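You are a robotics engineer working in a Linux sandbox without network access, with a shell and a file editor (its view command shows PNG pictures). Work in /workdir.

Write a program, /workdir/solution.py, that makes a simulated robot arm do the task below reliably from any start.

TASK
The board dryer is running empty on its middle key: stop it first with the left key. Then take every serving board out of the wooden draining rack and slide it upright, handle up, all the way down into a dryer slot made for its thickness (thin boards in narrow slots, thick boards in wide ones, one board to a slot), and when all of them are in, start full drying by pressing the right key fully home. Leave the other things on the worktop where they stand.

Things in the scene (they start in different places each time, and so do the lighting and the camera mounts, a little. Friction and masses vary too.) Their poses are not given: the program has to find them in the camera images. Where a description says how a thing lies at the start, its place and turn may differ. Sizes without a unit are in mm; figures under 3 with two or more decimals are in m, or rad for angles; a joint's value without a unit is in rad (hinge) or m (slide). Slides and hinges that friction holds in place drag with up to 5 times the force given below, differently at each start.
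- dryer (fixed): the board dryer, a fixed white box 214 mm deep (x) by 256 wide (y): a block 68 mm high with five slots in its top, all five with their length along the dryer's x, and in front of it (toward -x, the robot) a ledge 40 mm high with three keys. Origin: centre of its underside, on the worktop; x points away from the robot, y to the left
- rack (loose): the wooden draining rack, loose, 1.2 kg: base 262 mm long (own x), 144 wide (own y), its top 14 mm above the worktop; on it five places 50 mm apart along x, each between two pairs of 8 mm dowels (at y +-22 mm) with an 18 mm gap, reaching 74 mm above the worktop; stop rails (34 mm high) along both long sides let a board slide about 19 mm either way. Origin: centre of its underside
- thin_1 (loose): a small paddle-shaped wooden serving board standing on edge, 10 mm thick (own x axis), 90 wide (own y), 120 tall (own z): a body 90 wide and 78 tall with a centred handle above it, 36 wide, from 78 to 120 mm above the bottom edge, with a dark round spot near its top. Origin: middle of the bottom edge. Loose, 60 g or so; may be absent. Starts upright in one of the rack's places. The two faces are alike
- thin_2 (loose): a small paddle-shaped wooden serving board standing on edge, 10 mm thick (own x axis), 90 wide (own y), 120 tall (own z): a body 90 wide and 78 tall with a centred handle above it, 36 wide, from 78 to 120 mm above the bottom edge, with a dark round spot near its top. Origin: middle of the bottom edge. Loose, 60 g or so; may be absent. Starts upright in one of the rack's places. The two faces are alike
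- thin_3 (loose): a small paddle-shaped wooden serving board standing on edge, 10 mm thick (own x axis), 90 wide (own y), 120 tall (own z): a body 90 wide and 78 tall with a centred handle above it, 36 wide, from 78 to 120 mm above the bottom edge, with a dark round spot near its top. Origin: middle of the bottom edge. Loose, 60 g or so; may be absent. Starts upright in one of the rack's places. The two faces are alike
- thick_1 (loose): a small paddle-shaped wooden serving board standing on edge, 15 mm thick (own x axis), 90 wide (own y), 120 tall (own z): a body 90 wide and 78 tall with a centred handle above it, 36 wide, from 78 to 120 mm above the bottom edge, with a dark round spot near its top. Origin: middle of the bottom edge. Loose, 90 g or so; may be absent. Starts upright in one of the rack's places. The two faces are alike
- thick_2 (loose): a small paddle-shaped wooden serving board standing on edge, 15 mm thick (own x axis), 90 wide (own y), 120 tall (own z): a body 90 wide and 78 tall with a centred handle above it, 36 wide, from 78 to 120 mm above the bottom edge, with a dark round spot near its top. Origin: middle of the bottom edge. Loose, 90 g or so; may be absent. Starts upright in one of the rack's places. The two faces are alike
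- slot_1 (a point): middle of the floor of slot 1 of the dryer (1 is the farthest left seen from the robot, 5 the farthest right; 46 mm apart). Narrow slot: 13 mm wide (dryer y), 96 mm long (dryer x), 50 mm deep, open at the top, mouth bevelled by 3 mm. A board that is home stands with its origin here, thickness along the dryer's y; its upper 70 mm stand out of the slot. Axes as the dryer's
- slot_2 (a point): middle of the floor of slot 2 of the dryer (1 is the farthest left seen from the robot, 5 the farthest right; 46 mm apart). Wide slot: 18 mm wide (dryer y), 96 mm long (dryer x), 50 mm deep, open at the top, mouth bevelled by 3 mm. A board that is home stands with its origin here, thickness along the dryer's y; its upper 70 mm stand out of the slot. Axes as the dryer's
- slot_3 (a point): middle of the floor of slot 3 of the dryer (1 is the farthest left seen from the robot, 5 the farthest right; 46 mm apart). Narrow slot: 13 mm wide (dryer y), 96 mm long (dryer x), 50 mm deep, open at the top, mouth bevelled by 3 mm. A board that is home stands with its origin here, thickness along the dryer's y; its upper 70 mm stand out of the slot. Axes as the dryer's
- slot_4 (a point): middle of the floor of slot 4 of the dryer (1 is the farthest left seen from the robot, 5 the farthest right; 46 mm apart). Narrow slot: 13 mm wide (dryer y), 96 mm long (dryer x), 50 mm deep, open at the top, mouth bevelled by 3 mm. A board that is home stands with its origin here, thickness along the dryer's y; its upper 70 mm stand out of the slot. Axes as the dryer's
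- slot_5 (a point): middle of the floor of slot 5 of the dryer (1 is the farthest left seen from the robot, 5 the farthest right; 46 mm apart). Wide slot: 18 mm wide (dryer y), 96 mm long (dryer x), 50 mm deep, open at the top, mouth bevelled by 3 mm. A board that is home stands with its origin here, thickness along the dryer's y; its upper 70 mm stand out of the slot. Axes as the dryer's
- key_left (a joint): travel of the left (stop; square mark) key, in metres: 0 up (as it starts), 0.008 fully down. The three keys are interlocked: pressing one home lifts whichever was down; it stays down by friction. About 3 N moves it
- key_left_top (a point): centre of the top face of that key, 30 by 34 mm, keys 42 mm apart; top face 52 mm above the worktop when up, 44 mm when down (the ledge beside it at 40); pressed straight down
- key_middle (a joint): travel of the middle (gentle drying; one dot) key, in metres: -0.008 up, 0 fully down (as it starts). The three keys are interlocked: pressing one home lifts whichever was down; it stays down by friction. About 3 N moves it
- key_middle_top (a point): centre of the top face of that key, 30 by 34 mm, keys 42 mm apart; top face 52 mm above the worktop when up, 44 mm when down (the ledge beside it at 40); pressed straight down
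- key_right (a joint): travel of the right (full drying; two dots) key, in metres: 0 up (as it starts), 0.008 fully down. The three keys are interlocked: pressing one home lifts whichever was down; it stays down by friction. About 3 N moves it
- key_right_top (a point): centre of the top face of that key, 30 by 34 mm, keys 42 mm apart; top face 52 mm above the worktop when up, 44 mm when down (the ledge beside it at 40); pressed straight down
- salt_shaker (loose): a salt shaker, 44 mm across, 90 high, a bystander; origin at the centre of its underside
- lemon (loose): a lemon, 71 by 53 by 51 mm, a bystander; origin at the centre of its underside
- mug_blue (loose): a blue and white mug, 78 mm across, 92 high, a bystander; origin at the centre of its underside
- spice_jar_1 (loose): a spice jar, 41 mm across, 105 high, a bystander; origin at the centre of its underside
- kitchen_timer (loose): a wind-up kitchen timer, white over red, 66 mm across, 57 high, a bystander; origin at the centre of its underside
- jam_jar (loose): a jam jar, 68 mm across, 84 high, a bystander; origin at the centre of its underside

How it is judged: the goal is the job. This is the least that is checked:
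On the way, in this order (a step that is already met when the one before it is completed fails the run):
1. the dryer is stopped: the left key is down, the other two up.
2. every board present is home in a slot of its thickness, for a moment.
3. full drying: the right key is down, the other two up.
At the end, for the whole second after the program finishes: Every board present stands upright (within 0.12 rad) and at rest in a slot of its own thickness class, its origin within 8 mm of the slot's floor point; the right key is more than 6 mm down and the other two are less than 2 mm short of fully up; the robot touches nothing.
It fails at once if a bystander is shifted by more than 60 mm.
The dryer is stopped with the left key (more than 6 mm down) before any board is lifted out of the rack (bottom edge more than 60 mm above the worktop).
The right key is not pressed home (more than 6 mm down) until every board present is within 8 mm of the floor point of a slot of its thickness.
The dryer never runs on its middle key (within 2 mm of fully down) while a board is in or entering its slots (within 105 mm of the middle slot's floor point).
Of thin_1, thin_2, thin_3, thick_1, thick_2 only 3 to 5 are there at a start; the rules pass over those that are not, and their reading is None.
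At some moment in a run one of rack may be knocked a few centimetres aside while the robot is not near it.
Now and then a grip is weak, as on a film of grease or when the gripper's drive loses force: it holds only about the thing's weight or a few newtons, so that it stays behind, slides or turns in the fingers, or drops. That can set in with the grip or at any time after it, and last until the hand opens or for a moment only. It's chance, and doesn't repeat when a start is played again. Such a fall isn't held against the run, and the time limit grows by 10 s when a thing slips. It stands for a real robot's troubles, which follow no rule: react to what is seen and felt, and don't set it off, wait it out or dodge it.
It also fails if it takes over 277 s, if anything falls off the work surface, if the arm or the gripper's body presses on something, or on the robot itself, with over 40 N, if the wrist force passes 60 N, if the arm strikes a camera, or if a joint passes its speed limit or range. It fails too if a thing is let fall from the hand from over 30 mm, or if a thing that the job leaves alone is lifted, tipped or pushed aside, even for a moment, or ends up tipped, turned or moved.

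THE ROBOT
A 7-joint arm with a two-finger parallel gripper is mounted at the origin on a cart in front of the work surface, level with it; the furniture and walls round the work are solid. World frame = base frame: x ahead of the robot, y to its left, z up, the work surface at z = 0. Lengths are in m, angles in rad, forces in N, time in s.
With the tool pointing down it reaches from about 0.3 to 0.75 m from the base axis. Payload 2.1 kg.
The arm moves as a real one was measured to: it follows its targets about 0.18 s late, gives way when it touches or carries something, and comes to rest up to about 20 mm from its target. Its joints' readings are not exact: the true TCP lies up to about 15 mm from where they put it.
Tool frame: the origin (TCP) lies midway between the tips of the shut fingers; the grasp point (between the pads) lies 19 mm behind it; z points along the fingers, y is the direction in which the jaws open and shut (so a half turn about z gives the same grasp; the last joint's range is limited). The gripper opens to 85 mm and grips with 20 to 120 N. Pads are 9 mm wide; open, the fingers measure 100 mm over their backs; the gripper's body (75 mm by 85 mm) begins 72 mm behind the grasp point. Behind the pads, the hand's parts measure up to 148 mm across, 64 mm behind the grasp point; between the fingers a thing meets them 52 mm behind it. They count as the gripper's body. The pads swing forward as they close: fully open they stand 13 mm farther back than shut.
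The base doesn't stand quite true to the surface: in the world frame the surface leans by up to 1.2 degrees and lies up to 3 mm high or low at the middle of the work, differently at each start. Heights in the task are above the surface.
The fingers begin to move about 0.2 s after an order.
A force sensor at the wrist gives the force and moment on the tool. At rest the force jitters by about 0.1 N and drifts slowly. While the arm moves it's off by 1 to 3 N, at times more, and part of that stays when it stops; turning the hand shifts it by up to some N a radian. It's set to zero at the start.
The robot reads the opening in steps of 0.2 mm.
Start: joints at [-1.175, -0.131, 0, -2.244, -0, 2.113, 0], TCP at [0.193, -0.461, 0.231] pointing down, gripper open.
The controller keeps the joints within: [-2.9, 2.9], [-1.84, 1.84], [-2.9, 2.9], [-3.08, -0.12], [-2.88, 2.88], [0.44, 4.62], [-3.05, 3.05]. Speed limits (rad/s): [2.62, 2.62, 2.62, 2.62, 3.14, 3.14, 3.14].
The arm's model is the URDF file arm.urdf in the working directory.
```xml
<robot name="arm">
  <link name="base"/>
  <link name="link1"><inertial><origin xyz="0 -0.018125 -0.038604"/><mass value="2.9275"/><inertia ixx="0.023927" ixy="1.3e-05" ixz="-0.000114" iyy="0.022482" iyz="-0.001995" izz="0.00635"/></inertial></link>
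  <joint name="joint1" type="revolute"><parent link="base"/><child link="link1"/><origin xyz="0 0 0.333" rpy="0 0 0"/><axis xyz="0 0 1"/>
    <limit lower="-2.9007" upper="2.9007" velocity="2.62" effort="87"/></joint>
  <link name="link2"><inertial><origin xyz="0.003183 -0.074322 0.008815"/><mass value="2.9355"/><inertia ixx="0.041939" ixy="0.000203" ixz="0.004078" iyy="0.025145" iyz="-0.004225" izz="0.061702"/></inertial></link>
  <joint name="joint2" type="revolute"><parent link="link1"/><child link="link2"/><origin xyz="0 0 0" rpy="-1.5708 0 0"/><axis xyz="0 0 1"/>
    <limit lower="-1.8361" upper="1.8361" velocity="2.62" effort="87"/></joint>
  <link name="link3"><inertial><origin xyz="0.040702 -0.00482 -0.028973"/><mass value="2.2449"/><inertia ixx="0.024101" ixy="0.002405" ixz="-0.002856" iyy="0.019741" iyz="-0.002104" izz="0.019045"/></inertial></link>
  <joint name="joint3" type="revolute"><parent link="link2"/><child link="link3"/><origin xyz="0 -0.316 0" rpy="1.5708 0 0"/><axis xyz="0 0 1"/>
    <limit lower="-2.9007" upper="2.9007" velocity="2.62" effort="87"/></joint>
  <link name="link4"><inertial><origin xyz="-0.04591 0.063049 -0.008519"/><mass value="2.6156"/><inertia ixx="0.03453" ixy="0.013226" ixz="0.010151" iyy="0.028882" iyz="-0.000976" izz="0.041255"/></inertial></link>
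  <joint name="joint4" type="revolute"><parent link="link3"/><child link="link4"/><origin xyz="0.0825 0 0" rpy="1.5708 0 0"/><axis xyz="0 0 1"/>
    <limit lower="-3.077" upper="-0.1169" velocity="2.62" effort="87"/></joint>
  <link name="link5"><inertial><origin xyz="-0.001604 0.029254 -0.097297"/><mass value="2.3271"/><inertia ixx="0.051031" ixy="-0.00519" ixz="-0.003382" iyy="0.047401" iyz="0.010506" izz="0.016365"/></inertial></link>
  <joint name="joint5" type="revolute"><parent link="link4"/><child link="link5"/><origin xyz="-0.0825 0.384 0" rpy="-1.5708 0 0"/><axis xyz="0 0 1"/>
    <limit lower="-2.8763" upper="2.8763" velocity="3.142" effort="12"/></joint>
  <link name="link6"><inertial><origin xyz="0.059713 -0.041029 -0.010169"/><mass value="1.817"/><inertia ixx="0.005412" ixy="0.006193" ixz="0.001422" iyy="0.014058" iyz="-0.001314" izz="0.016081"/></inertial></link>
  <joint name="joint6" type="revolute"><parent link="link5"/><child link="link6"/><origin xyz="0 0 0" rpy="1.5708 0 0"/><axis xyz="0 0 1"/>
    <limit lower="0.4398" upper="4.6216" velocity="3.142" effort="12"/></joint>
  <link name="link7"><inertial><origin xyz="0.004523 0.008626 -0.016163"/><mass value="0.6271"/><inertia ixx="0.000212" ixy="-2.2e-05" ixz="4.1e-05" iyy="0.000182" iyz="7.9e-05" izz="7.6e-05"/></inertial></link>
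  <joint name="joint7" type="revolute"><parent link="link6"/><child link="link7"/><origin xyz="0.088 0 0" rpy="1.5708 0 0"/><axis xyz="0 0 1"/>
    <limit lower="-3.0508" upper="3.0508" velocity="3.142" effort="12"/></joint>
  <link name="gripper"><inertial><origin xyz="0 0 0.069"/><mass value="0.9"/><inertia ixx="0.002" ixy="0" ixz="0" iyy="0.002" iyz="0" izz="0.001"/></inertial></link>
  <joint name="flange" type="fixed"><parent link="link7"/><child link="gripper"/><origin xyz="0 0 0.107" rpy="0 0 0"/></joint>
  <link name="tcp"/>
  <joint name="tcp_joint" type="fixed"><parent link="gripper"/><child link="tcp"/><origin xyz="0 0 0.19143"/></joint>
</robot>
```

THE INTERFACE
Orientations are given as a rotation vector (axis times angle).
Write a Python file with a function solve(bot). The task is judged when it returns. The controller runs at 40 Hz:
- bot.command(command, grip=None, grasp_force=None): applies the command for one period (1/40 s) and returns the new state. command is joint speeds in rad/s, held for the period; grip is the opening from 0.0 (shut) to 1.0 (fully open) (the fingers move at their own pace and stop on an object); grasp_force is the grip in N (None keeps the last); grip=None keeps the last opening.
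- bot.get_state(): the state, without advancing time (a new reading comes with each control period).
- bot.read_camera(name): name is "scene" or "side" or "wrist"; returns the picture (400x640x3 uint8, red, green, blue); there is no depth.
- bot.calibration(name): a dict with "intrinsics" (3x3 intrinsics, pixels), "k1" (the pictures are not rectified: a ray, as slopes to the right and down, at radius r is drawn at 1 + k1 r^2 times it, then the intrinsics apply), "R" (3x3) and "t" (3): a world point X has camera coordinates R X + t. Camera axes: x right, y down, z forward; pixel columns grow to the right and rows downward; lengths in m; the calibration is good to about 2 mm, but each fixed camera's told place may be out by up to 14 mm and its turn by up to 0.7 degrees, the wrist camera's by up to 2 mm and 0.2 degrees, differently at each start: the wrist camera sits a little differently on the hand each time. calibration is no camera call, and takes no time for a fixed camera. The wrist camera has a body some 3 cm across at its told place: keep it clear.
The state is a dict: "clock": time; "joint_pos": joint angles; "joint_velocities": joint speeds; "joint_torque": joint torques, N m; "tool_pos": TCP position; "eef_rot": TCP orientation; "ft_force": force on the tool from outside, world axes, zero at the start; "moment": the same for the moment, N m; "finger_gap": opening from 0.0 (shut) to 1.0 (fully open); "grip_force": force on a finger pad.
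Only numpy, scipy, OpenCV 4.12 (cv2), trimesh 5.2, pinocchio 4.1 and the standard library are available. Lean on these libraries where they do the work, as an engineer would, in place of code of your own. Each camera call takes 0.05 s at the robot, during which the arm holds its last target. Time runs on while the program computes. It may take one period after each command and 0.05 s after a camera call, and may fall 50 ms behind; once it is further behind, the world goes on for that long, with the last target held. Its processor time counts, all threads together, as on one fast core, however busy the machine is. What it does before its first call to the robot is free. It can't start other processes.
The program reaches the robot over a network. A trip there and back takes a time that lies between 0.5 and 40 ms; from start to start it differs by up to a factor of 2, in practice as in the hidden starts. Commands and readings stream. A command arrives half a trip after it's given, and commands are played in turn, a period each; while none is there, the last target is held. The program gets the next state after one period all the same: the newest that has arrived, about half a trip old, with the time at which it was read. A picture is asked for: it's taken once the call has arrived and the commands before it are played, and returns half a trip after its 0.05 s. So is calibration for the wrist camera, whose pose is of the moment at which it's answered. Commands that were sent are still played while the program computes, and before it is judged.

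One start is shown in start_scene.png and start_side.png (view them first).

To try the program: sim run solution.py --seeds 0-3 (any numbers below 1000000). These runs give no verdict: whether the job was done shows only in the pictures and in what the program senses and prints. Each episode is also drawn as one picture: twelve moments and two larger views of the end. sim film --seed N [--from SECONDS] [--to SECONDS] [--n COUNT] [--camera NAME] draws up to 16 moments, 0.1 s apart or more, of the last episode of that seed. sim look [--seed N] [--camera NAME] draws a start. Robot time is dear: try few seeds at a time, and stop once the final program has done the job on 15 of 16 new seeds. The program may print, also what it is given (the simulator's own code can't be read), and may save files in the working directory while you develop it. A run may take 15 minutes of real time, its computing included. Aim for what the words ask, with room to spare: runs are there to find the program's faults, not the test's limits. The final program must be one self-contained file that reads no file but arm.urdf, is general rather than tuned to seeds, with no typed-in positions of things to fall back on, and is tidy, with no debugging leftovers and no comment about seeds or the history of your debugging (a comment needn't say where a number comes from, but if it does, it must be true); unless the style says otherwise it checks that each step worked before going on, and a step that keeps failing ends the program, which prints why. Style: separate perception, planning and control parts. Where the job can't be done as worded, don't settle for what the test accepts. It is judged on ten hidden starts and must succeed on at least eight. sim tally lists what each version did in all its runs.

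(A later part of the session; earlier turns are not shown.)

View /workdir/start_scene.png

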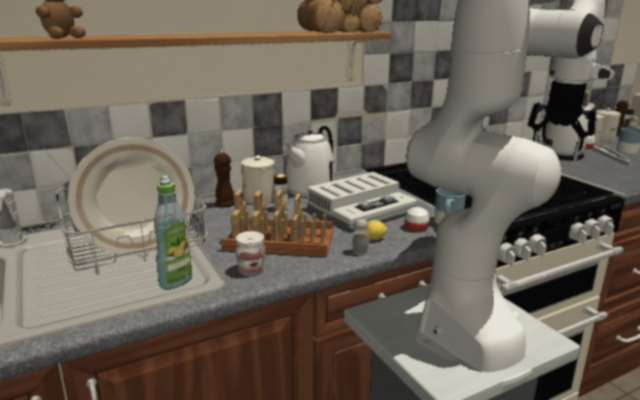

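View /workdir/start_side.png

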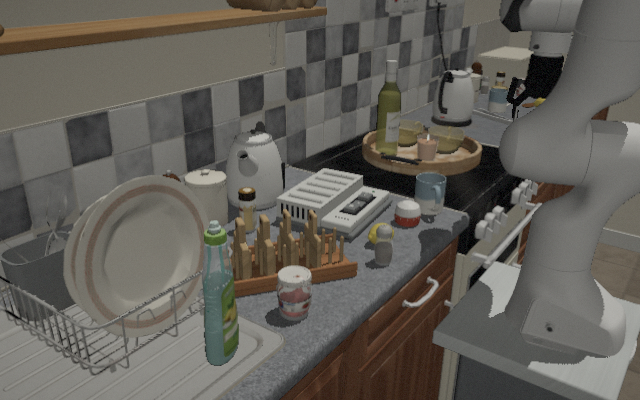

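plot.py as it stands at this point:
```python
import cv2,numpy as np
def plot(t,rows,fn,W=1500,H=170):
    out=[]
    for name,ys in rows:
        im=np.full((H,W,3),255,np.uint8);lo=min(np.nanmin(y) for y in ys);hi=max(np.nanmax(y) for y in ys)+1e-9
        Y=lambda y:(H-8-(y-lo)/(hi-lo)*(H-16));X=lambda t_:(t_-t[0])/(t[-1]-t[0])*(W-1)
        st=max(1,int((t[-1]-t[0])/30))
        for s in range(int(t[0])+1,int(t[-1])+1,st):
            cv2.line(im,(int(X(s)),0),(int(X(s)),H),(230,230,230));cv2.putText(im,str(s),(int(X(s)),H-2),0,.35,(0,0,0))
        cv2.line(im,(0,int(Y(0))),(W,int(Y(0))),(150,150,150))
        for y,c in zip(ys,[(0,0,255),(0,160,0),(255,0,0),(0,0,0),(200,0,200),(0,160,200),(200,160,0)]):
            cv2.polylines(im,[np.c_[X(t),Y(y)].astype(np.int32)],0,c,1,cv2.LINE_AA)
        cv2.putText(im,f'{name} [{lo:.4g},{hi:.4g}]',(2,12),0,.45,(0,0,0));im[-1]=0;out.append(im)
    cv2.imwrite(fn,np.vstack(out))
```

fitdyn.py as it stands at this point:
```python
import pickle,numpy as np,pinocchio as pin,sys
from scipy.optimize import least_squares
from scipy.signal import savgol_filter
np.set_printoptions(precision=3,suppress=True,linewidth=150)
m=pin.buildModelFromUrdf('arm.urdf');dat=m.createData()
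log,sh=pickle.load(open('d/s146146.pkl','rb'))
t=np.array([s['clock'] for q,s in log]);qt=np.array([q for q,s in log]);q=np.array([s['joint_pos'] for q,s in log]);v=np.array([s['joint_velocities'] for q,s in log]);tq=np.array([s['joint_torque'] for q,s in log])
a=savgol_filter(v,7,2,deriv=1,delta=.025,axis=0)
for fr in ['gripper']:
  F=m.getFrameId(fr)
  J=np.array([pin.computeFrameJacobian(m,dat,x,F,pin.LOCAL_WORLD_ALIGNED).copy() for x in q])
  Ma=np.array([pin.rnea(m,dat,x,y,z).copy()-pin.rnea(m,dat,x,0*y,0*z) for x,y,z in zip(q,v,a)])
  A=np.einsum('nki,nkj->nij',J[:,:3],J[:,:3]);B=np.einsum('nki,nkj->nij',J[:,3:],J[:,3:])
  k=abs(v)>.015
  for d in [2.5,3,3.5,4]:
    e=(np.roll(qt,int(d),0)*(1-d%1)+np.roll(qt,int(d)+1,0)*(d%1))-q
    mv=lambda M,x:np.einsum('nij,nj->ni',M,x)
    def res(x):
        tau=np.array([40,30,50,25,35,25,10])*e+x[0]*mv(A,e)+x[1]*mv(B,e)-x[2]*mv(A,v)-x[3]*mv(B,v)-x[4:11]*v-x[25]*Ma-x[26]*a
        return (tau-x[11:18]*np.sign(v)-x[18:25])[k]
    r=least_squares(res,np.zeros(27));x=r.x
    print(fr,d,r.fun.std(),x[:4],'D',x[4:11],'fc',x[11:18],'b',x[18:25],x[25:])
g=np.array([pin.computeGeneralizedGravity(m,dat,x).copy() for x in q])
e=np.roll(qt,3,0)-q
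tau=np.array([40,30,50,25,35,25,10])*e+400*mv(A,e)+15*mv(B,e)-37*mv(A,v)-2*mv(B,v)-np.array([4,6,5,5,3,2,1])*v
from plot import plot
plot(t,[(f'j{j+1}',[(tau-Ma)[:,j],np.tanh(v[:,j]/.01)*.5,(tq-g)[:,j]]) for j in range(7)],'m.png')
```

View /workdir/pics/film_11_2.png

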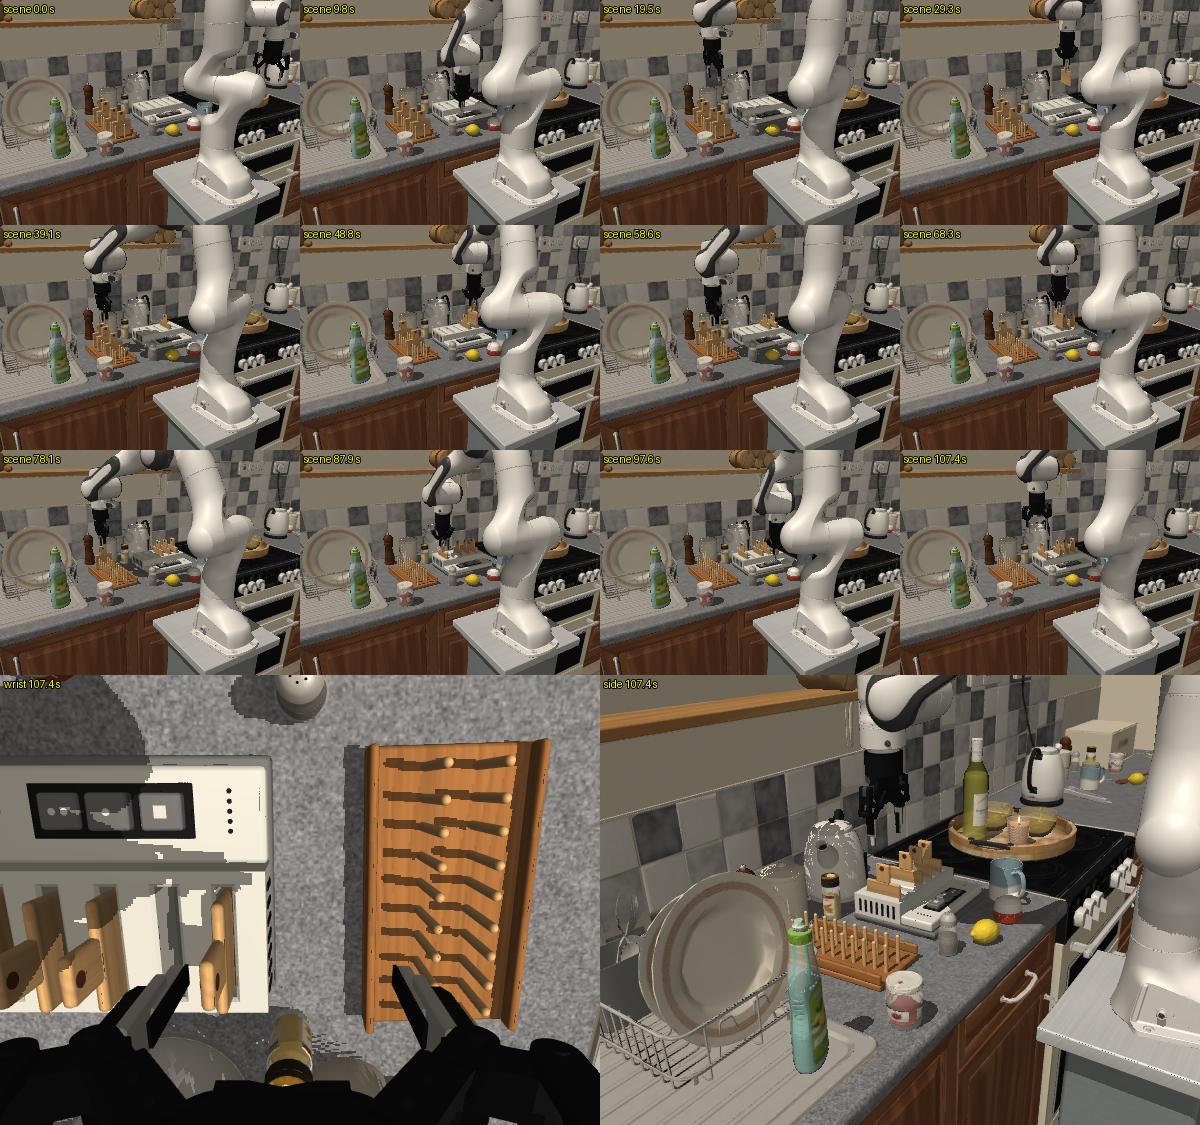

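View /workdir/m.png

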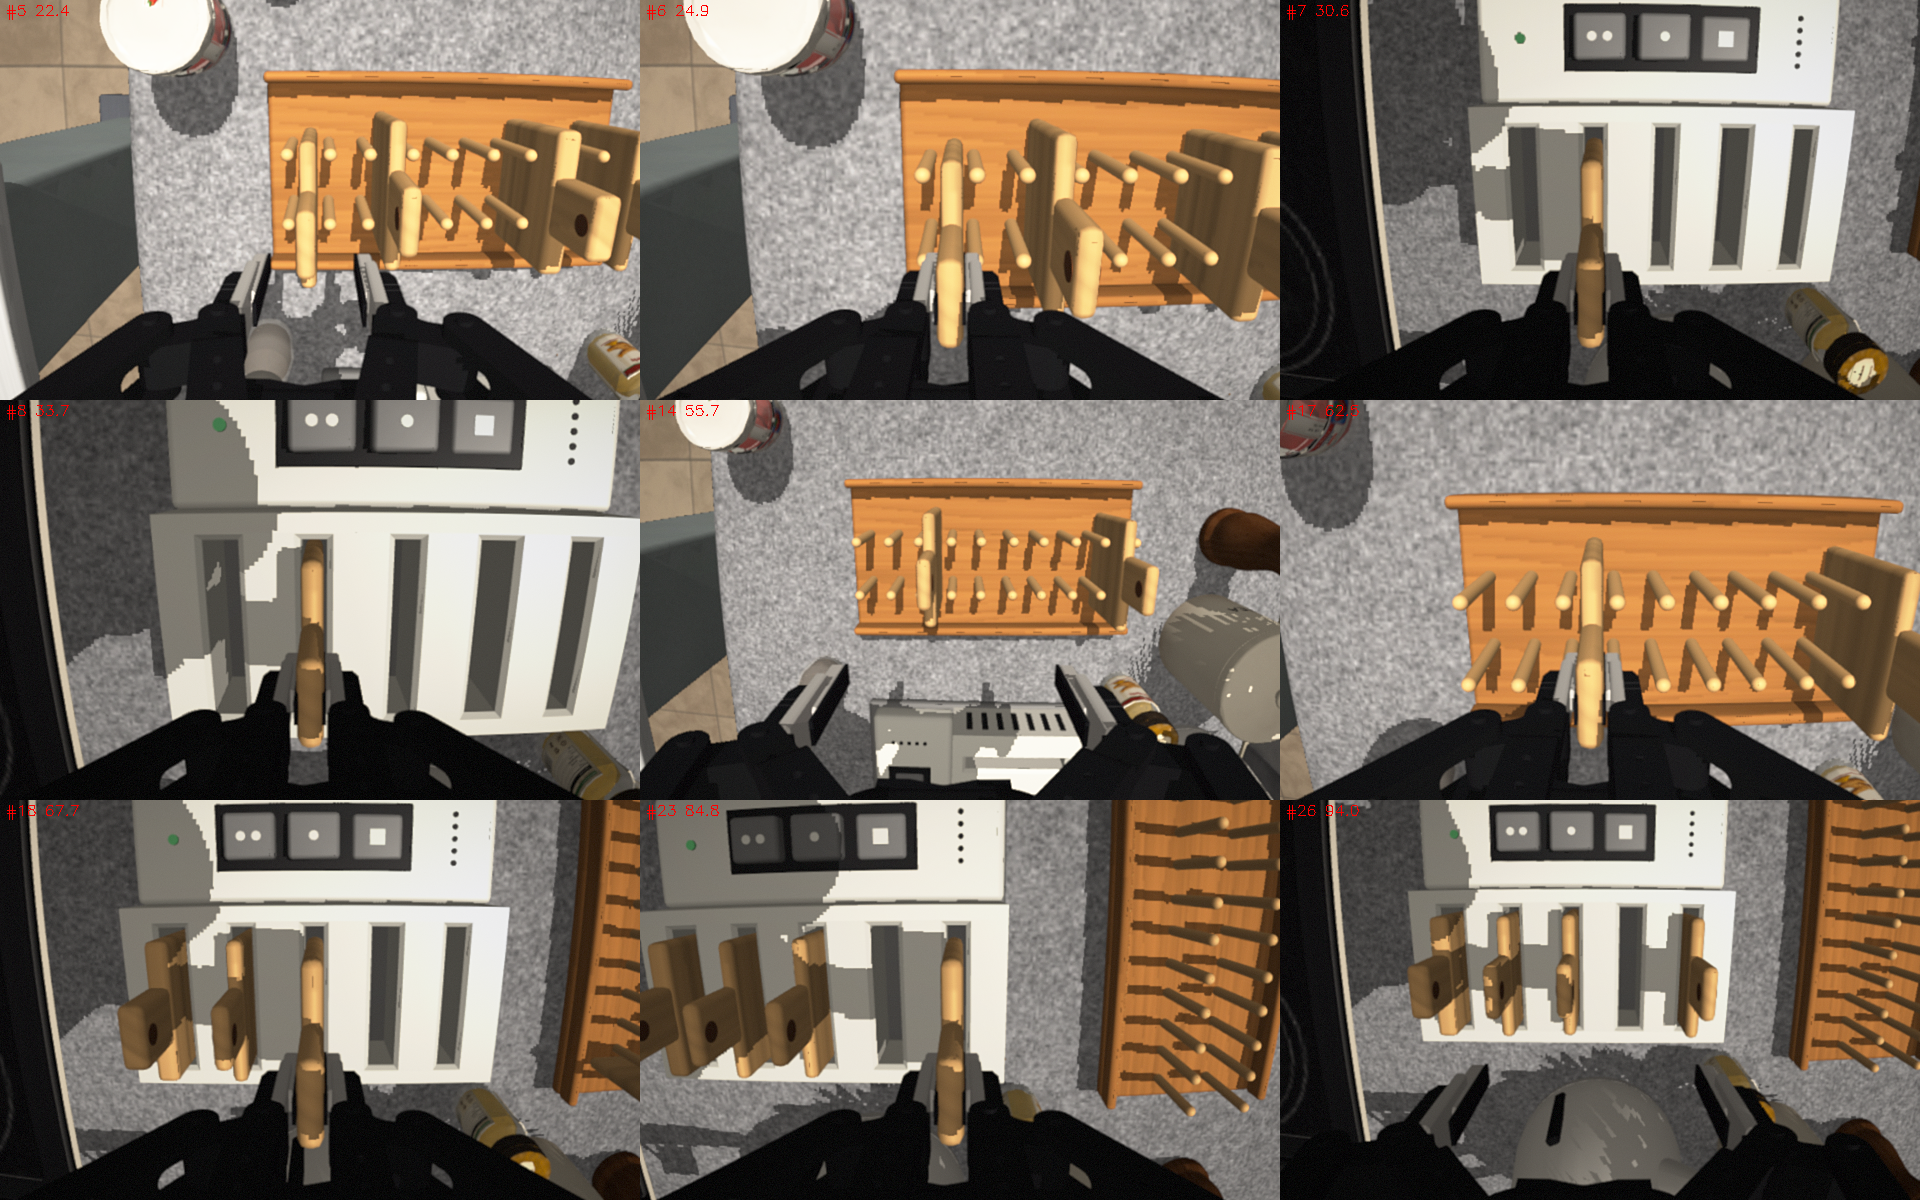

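```bash
cd /workdir; cat > tr.py <<'E'
import sys,pickle
from plot import *
L,P=pickle.load(open('d/'+sys.argv[1]+'.pkl','rb'))
t=np.array([l[0]['clock'] for l in L]);k=(t>float(sys.argv[2]))&(t<float(sys.argv[3]));L=[l for l,x in zip(L,k) if x];t=t[k]
g=lambda n:np.array([l[0][n] for l in L])
e=g('tool_pos')[4:]-np.array([l[1][:3,3] for l in L])[:-4];e=np.vstack([e[:4],e])*1e3
plot(t,[('z',[g('tool_pos')[:,2]]),('err',list(e.T)),('F',list(g('ft_force').T)),('M',list(g('moment').T)),('gap',[np.minimum(g('finger_gap')*85,20)]),('grip',[g('grip_force')])],'m.png',H=190)
E
python tr.py r5522060 40 90; sim run run.py --seeds 3-6; for f in $(ls -t d/r*.txt | head -4); do echo $f; grep -E "in hand|insert|Stop|left" $f; done
```

View /workdir/m.png

```text
seed 3: ran (48.68 s, 0.69 s of it while the program computed)
  peaks (forces smoothed over 0.04 s; joint_speed as a share of its limit): {'wrist_N': 26.36, 'joint_speed': 0.52}
  printed:
    d/r5674171
    47.3 #12 Stopped: lost.
seed 4: ran (125.17 s, 1.57 s of it while the program computed)
  peaks (forces smoothed over 0.04 s; joint_speed as a share of its limit): {'wrist_N': 26.4, 'joint_speed': 0.69}
  printed:
    d/r5796688
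seed 5: ran (90.89 s, 1.02 s of it while the program computed)
  peaks (forces smoothed over 0.04 s; joint_speed as a share of its limit): {'wrist_N': 26.26, 'joint_speed': 0.71}
  printed:
    d/r5719864
seed 6: ran (126.67 s, 1.57 s of it while the program computed)
  peaks (forces smoothed over 0.04 s; joint_speed as a share of its limit): {'wrist_N': 26.47, 'joint_speed': 0.38}
  printed:
    d/r5796558
seed 3 drawn, picture: /workdir/pics/film_15_3.png
seed 4 drawn, picture: /workdir/pics/film_15_4.png
seed 5 drawn, picture: /workdir/pics/film_15_5.png
seed 6 drawn, picture: /workdir/pics/film_15_6.png
4 run
d/r5796688.txt
18.9 #3 {'left': np.float64(0.04525), 'middle': np.float64(0.052250000000000005), 'right': np.float64(0.053250000000000006)}
25.9 #6 in hand 0.98 [ 0.17  0.26  0.   -0.    0.    0.  ] 13.5
31.8 #7 in hand 0.94 [ 0.3  0.2  0.  -0.   0.   0. ] 13.5
34.8 #7 insert 4 True [ 0.21 -0.03 -1.28  0.01  0.02  0.11]
34.9 #8 in hand 0.94 [0.36 0.33 0.   0.   0.   0.  ] 13.5
44.0 #11 in hand 0.98 [-0.3   0.23  0.   -0.    0.    0.  ] 13.5
49.2 #12 in hand 0.96 [-0.06  0.13  0.   -0.    0.    0.  ] 13.5
52.2 #12 insert 1 True [ 0.45 -0.31  0.32 -0.    0.06 -0.08]
52.3 #13 in hand 0.96 [ 0.24  0.25  0.   -0.    0.    0.  ] 13.5
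60.9 #16 in hand 0.98 [-1.02  0.35 -0.    0.    0.   -0.  ] 8.4
66.7 #17 in hand 0.93 [-0.84  0.35  0.    0.    0.    0.  ] 8.4
70.3 #17 insert 3 False [ 0.97 -0.36  0.04  0.    0.16 -0.08]
70.4 #18 in hand 0.94 [-0.81  0.39  0.    0.    0.   -0.  ] 8.4
79.1 #21 in hand 0.98 [-1.72  0.37  0.    0.    0.   -0.  ] 8.4
84.7 #22 in hand 0.93 [-1.32  0.35 -0.   -0.    0.   -0.  ] 8.4
87.8 #22 insert 2 True [ 0.11  0.16 -0.27 -0.02  0.    0.03]
87.9 #23 in hand 0.94 [-1.26  0.37 -0.    0.    0.    0.  ] 8.4
97.0 #26 in hand 0.96 [-0.81  0.36  0.    0.    0.    0.  ] 8.4
102.2 #27 in hand 0.91 [-0.37  0.35  0.   -0.    0.   -0.  ] 8.4
105.2 #27 insert 0 True [ 0.2  -0.25 -1.4  -0.01  0.02 -0.01]
105.4 #28 in hand 0.92 [-0.29  0.33  0.    0.    0.   -0.  ] 8.4
123.7 #32 {'left': np.float64(0.051250000000000004), 'middle': np.float64(0.053500000000000006), 'right': np.float64(0.046)}
d/r5796558.txt
18.9 #3 {'left': np.float64(0.0445), 'middle': np.float64(0.052750000000000005), 'right': np.float64(0.053000000000000005)}
25.5 #6 in hand 0.94 [-1.74  0.79  0.    0.    0.    0.  ] 8.2
30.8 #7 in hand 0.92 [-1.02  0.92  0.    0.    0.    0.  ] 8.2
33.9 #7 insert 3 True [ 0.14  0.07 -0.39 -0.02  0.    0.08]
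34.0 #8 in hand 0.91 [-0.81  0.98 -0.   -0.    0.   -0.  ] 8.2
42.9 #11 in hand 0.93 [-1.7   0.79 -0.    0.    0.    0.  ] 8.2
48.2 #12 in hand 0.9 [-1.37  0.92  0.   -0.    0.    0.  ] 8.2
51.2 #12 insert 2 True [ 0.15  0.09 -1.2  -0.01  0.01  0.02]
51.4 #13 in hand 0.9 [-1.45  0.87 -0.    0.    0.    0.  ] 8.2
60.1 #16 in hand 0.96 [-1.47  0.9  -0.   -0.    0.   -0.  ] 13.3
66.3 #17 in hand 0.93 [-1.02  0.98  0.   -0.    0.   -0.  ] 13.3
69.6 #17 insert 4 True [ 0.35 -0.53 -1.12  0.11  0.05 -0.08]
69.7 #18 in hand 0.94 [-0.87  0.96  0.    0.    0.   -0.  ] 13.3
78.9 #21 in hand 0.97 [-1.34  0.7   0.   -0.    0.   -0.  ] 13.3
84.6 #22 in hand 0.96 [-0.81  0.78  0.    0.    0.    0.  ] 13.3
88.7 #22 insert 1 False [ 0.85 -0.33  1.29 -0.    0.13 -0.28]
88.8 #23 in hand 0.96 [-1.03  0.91 -0.   -0.    0.   -0.  ] 13.3
97.6 #26 in hand 0.96 [-1.02  0.83  0.    0.    0.   -0.  ] 8.4
103.2 #27 in hand 0.94 [-0.84  0.95  0.   -0.    0.    0.  ] 8.4
106.5 #27 insert 0 False [ 0.76 -0.14  1.29 -0.02  0.13 -0.  ]
106.6 #28 in hand 0.95 [-0.8   0.86 -0.    0.    0.   -0.  ] 8.4
125.2 #32 {'left': np.float64(0.051750000000000004), 'middle': np.float64(0.053000000000000005), 'right': np.float64(0.0455)}
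d/r5719864.txt
17.7 #3 {'left': np.float64(0.045), 'middle': np.float64(0.052000000000000005), 'right': np.float64(0.053250000000000006)}
24.0 #6 in hand 0.98 [0.59 0.69 0.   0.   0.   0.  ] 13.5
29.9 #7 in hand 0.95 [0.65 0.91 0.   0.   0.   0.  ] 13.5
33.3 #7 insert 4 False [ 1.04  0.38  0.69 -0.05  0.2   0.11]
33.4 #8 in hand 0.96 [ 0.93  0.94 -0.   -0.    0.    0.  ] 13.5
43.7 #12 in hand 0.95 [-0.19  0.76 -0.    0.    0.    0.  ] 8.4
49.3 #13 in hand 0.91 [-0.18  0.75  0.    0.    0.   -0.  ] 8.4
54.0 #13 insert 3 False [ 0.86  0.24 -0.72  0.    0.16  0.11]
54.1 #14 in hand 0.91 [-0.14  0.84  0.    0.    0.   -0.  ] 8.4
63.0 #17 in hand 0.95 [ 0.17  0.59 -0.   -0.    0.   -0.  ] 9.3
68.3 #18 in hand 0.94 [ 0.67  0.97  0.   -0.    0.    0.  ] 9.7
71.7 #18 insert 2 True [ 0.91 -0.03  1.85  0.03  0.16  0.07]
71.8 #19 in hand 0.94 [ 1.22  1.    0.   -0.    0.   -0.  ] 8.6
89.4 #23 {'left': np.float64(0.052000000000000005), 'middle': np.float64(0.053750000000000006), 'right': np.float64(0.04625)}
d/r5674171.txt
17.9 #3 {'left': np.float64(0.045), 'middle': np.float64(0.052250000000000005), 'right': np.float64(0.053250000000000006)}
24.3 #6 in hand 0.94 [ 0.58  0.06  0.   -0.    0.   -0.  ] 13.5
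30.3 #7 in hand 0.95 [ 1.37  0.25 -0.   -0.    0.   -0.  ] 13.5
33.2 #7 insert 4 True [ 0.46  0.26 -0.12 -0.07  0.07  0.05]
33.3 #8 in hand 0.94 [ 1.73  0.29 -0.   -0.    0.   -0.  ] 13.5
41.9 #11 in hand 0.91 [ 0.12  0.02 -0.    0.    0.   -0.  ] 13.3
47.3 #12 in hand -1.0 [48.94  0.24  0.    0.    0.    0.  ] 0.0
47.3 #12 Stopped: lost.
```

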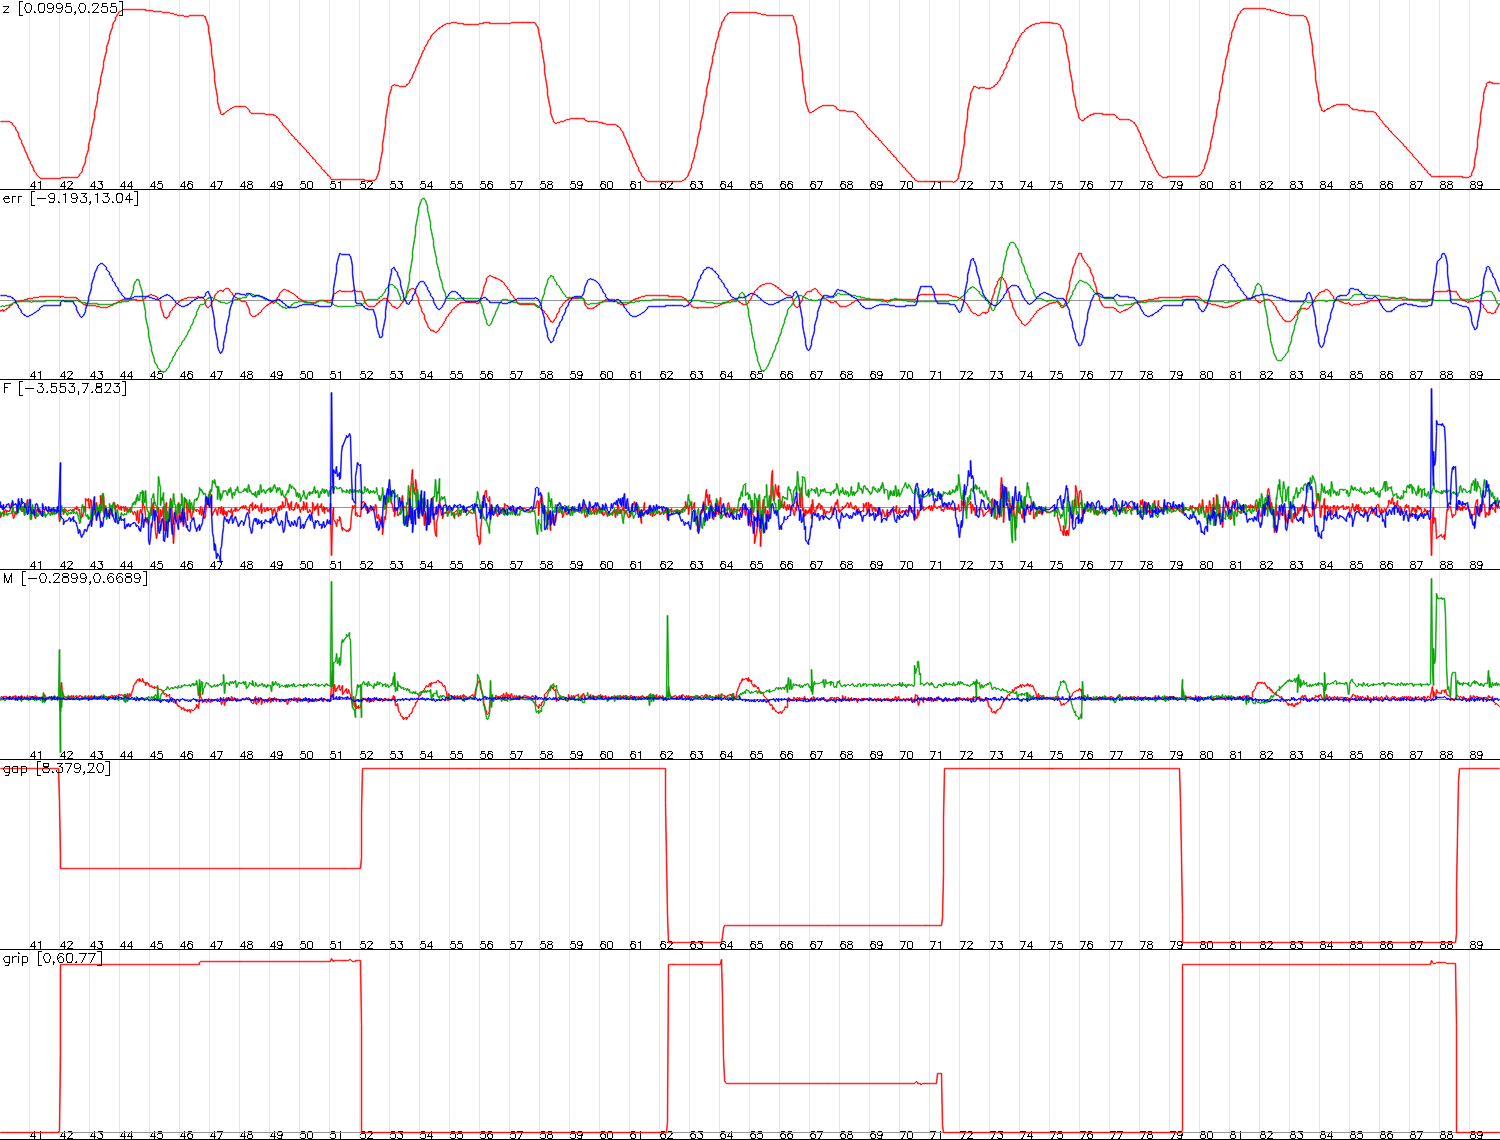

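```bash
cd /workdir; python tr.py r5674171 39 48; cp m.png m2.png; python tr.py r5719864 60 74; sim film --seed 3 --from 41.5 --to 48 --n 12 --camera side
```

View /workdir/m2.png

View /workdir/m.png

View /workdir/pics/film_15_3.png

```text
picture: /workdir/pics/part_0_3.png
```

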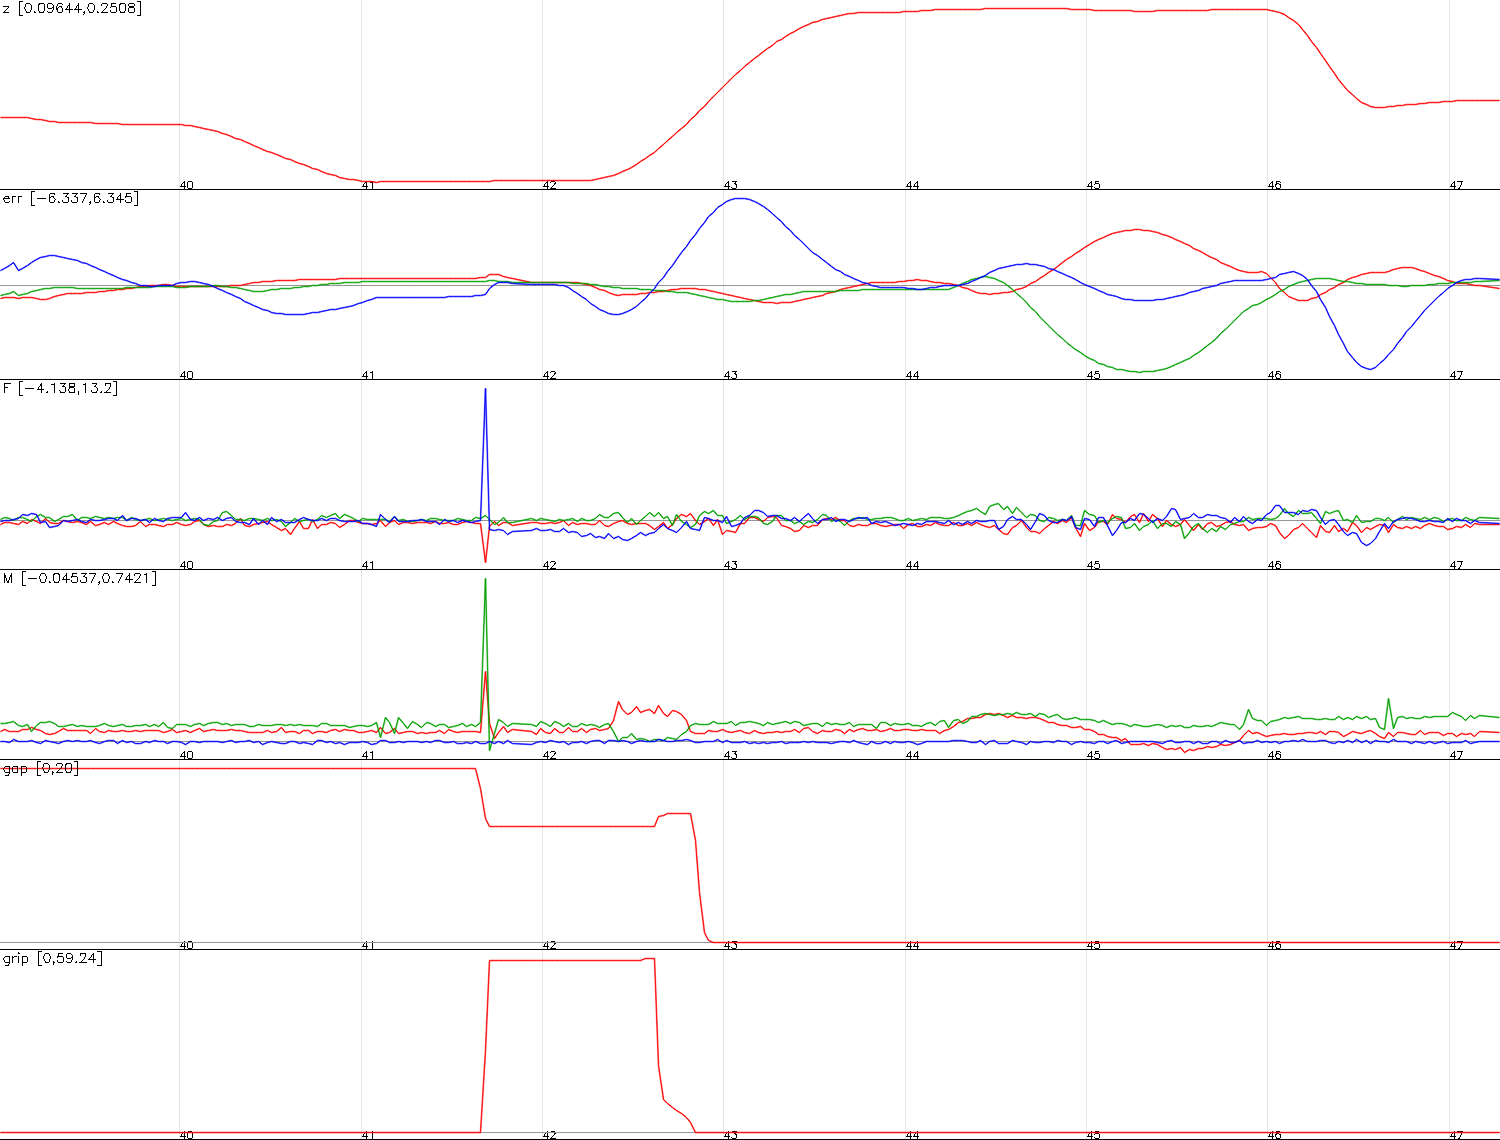

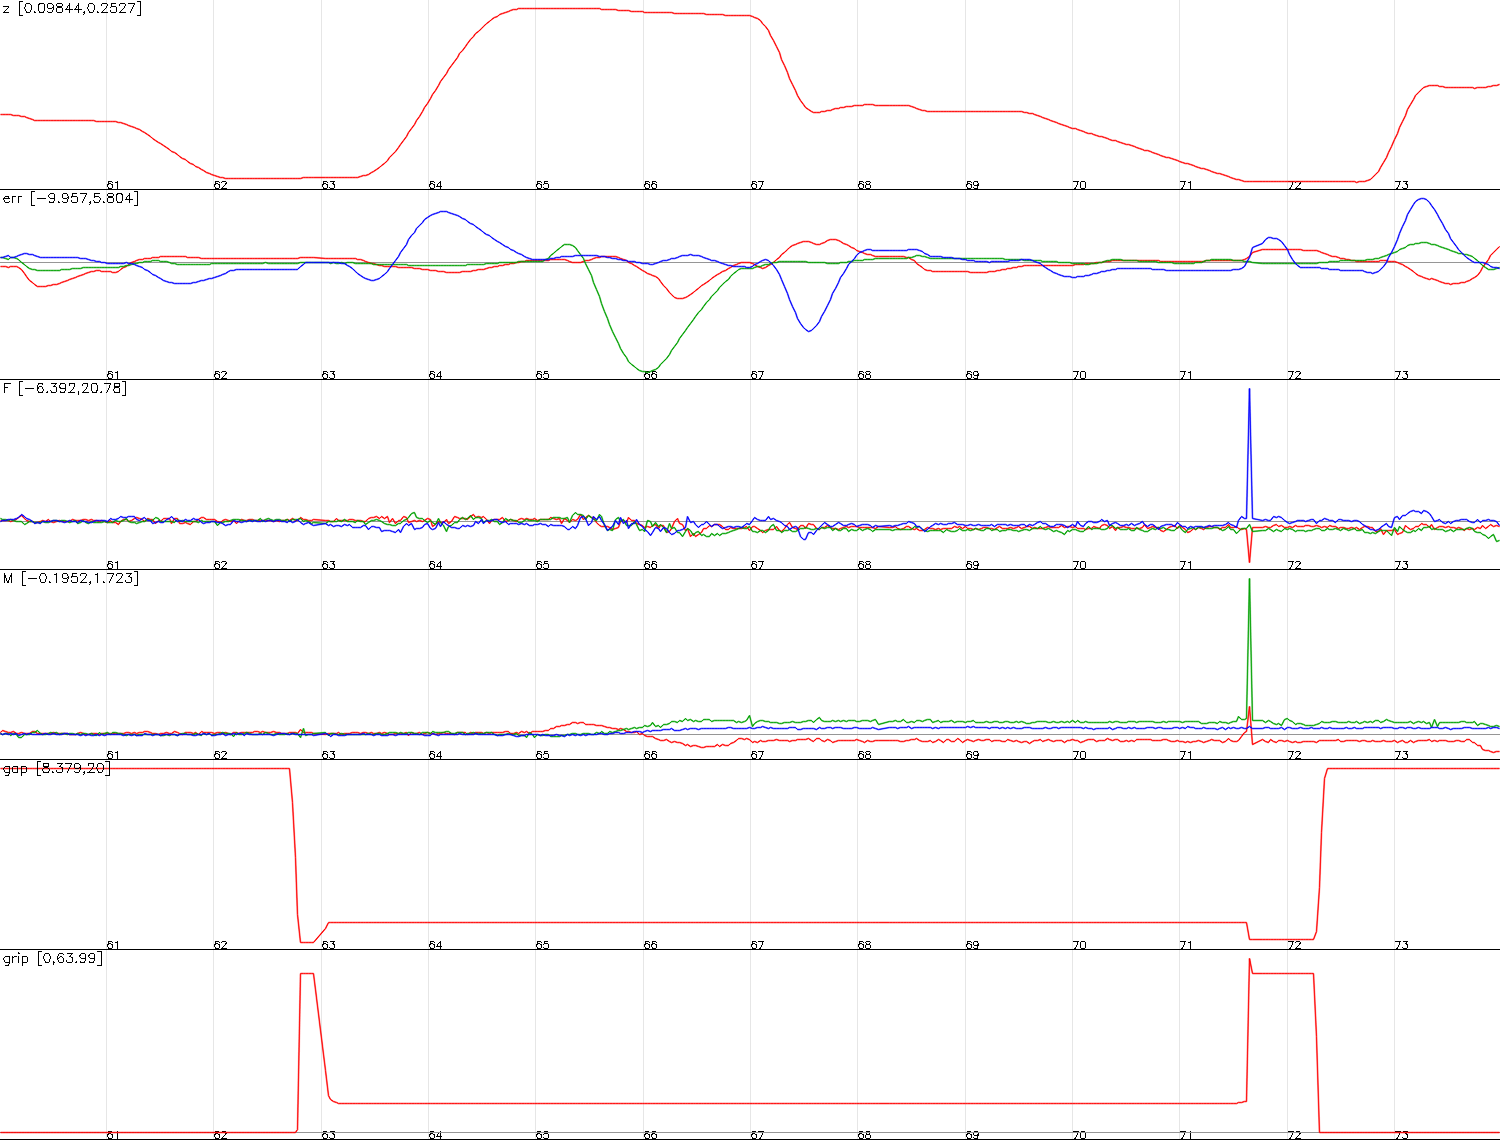

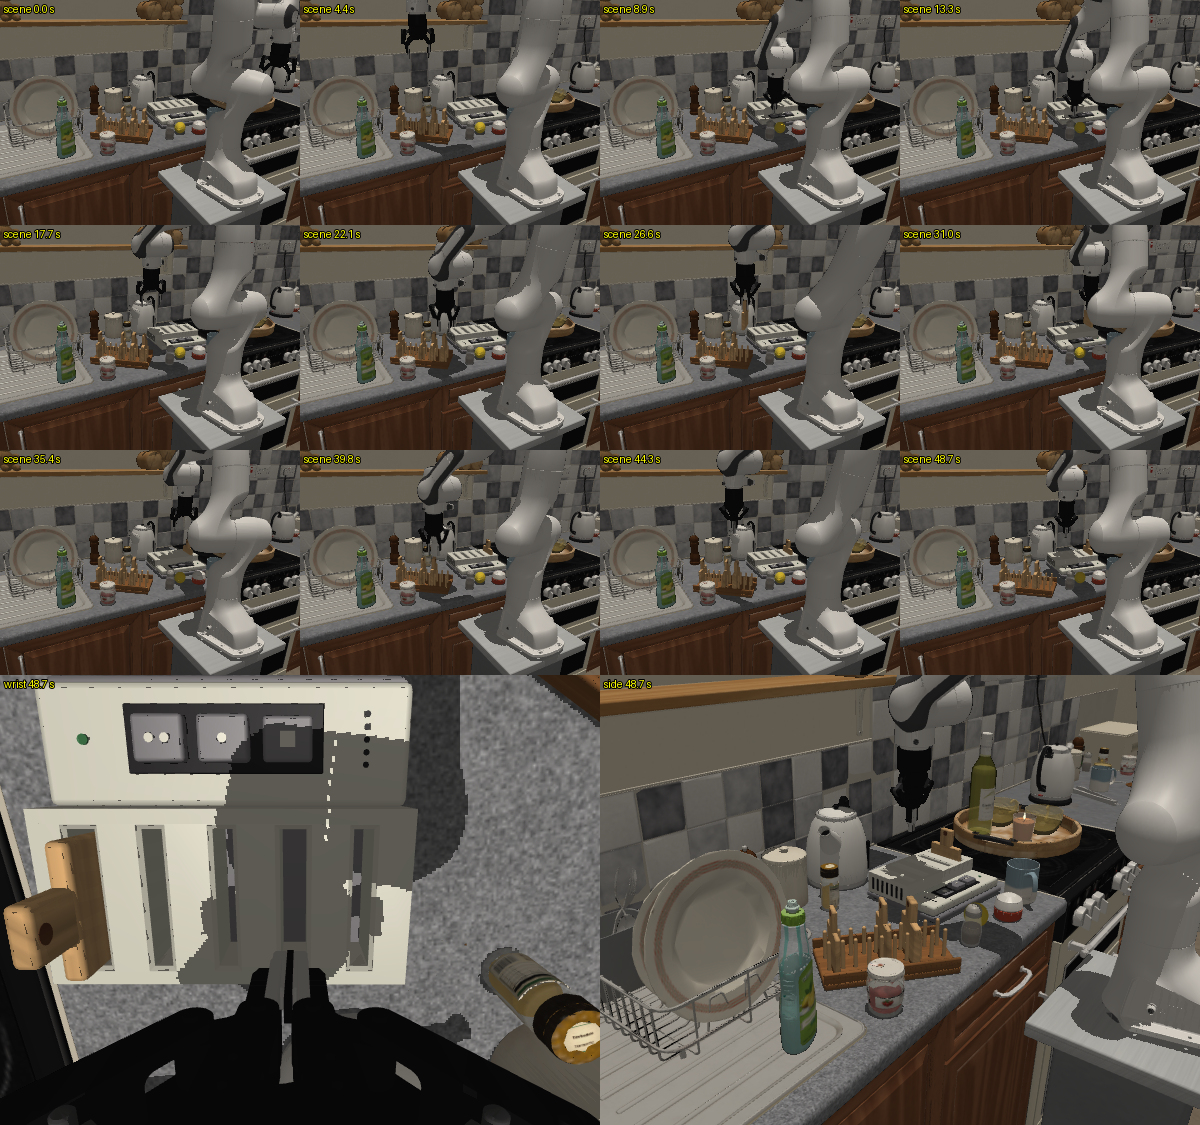

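```bash
cd /workdir; grep -h -A1 '\[\[' d/r*.txt | grep -v '\[\[' | cut -c1-150 | grep -v '^--'; cat > fit2.py <<'E'
import pickle,glob
exec(open('lib.py').read())
np.set_printoptions(precision=3,suppress=True,linewidth=150)
from scipy.signal import savgol_filter
k=Kinematics()
for f in glob.glob('d/c*.pkl')[:5]:
  log,P=pickle.load(open(f,'rb'))
  print('mount',np.ptp([ (np.r_[np.c_[p[1]['R'],p[1]['t']],[[0,0,0,1]]]@p[2])[:3,3] for p in P],axis=0)*1e3)
  qt=np.array([l[0] for l in log]);q=np.array([l[1]['joint_pos'] for l in log]);v=np.array([l[1]['joint_velocities'] for l in log]);tq=np.array([l[1]['joint_torque'] for l in log])
  g=np.array([pin.computeGeneralizedGravity(k.model,k.data,x).copy() for x in q])
  J=np.array([k.jacobian(x,k.flange).copy() for x in q]);A=np.einsum('nki,nkj->nij',J[:,:3],J[:,:3]);B=np.einsum('nki,nkj->nij',J[:,3:],J[:,3:])
  mv=lambda M,x:np.einsum('nij,nj->ni',M,x);best=[]
  for d in np.arange(1,5,.25):
    e=(np.roll(qt,int(d),0)*(1-d%1)+np.roll(qt,int(d)+1,0)*(d%1))-q
    X=np.stack([Servo.JOINT_SPRING*e,mv(A,e),mv(B,e),-Servo.JOINT_DAMPER*v,-mv(A,v),-mv(B,v)]+[np.eye(7)[j]+0*v for j in range(7)],-1)[10:].reshape(-1,13);y=(tq-g)[10:].ravel()
    x=np.linalg.lstsq(X,y,rcond=None)[0];best.append(((X@x-y).std(),d,x))
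  print(min(best,key=lambda b:b[0]))
E
python fit2.py
```

```text
 [ 3.3  2.4  3.5  3.6  3.8  4.   3.8  3.4  2.8  3.2  3.5  3.6  4.   3.6  6.4  7.7  8.   8.8  9.5 10.6 11.6 12.5 13.4 14.4 15.4 16.4 17.5 18.5 19.4 20.
 [ 3.3  3.1  3.5  3.8  3.7  3.8  3.9  3.7  2.6  2.7  3.7  3.7  3.7  3.8  7.9  8.   8.   8.8  9.9 11.  12.2 13.1 14.3 15.4 16.4 17.5 18.6 19.6 20.7 21.
 [ 3.1  2.5  3.1  2.9  3.1  7.9  8.2  7.8  8.   8.5  8.9  9.3  9.8 10.2 10.6 11.1 12.  12.9 13.8 14.7 15.9 16.8 17.7 18.9 19.7 20.7 21.8 22.7 23.7 24.
 [ 4.1  2.7  4.1  4.4  5.5  5.6  6.2  7.2  7.5  7.9  7.5  7.3  6.8  7.3  7.5  7.6  7.6  7.6  7.4 12.4 12.5 12.4 13.1 14.1 15.3 16.4 17.5 18.6 19.6 20.
 [ 3.7  3.4  3.7  4.5  4.8  4.8  5.7  5.5  5.2  4.6  4.5  5.3  5.3  5.3  5.4  5.2 10.7  9.8 10.  10.7 11.9 13.  14.1 15.2 16.3 17.4 18.4 19.4 20.5 21.
 [ 3.7  2.9  3.9  4.1  4.7  4.9  5.2  5.1  5.   3.6  3.3  4.1  4.8  4.6  4.5  4.5  4.6 10.   9.9 10.5 11.7 12.6 13.5 14.6 15.7 16.6 17.7 18.7 19.6 20.
 [ 3.2  2.7  3.2  3.5  4.2  4.4  4.4  4.4  3.4  3.3  3.9  4.4  4.2  4.3  4.2  8.2  9.7  9.5 10.3 11.3 12.4 13.5 14.7 15.6 16.7 17.6 18.6 19.5 20.6 21.
 [ 5.1  2.7  3.4  5.   5.4  6.5  6.6  6.6  6.9  6.8  6.8  5.5  5.4  6.3  6.8  6.7  6.7  6.7 11.7 12.4 12.5 13.1 14.  15.3 16.3 17.4 18.5 19.3 20.4 21.
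 [ 3.3  2.7  3.4  4.   4.1  5.4  5.5  5.3  5.5  5.2  4.2  4.7  5.2  5.3  5.2  5.3  8.6  9.7  9.8 10.9 12.  13.1 14.2 15.2 16.2 17.4 18.4 19.4 20.4 21.
mount [0.036 0.042 0.047]
(np.float64(0.10218593412890763), np.float64(3.25), array([  0.979, 399.144,  16.93 ,   1.026,  35.113,   2.218,  -0.574,  -0.601,  -0.501,   0.557,  -0.018,   0.131,   0.029]))
mount [0.01  0.012 0.066]
(np.float64(0.11517159851516952), np.float64(4.0), array([  1.004, 397.645,  16.255,   1.062,  33.546,   2.138,  -0.554,  -0.932,  -0.472,   0.499,  -0.02 ,   0.115,   0.023]))
mount [0.058 0.061 0.12 ]
(np.float64(0.09557409790352707), np.float64(3.75), array([  1.003, 422.843,  16.503,   1.058,  35.326,   2.061,   0.111,  -0.257,   0.11 ,   0.582,   0.002,   0.153,   0.023]))
mount [0.045 0.057 0.069]
(np.float64(0.07394957393190062), np.float64(3.25), array([  0.975, 412.284,  16.46 ,   1.03 ,  36.718,   2.147,   0.031,  -0.417,   0.077,   0.574,  -0.001,   0.137,   0.022]))
mount [0.041 0.046 0.098]
(np.float64(0.10621680404892993), np.float64(3.5), array([  0.984, 402.994,  15.857,   1.06 ,  35.328,   2.058,  -0.197,  -0.287,  -0.139,   0.621,  -0.008,   0.15 ,   0.026]))
```

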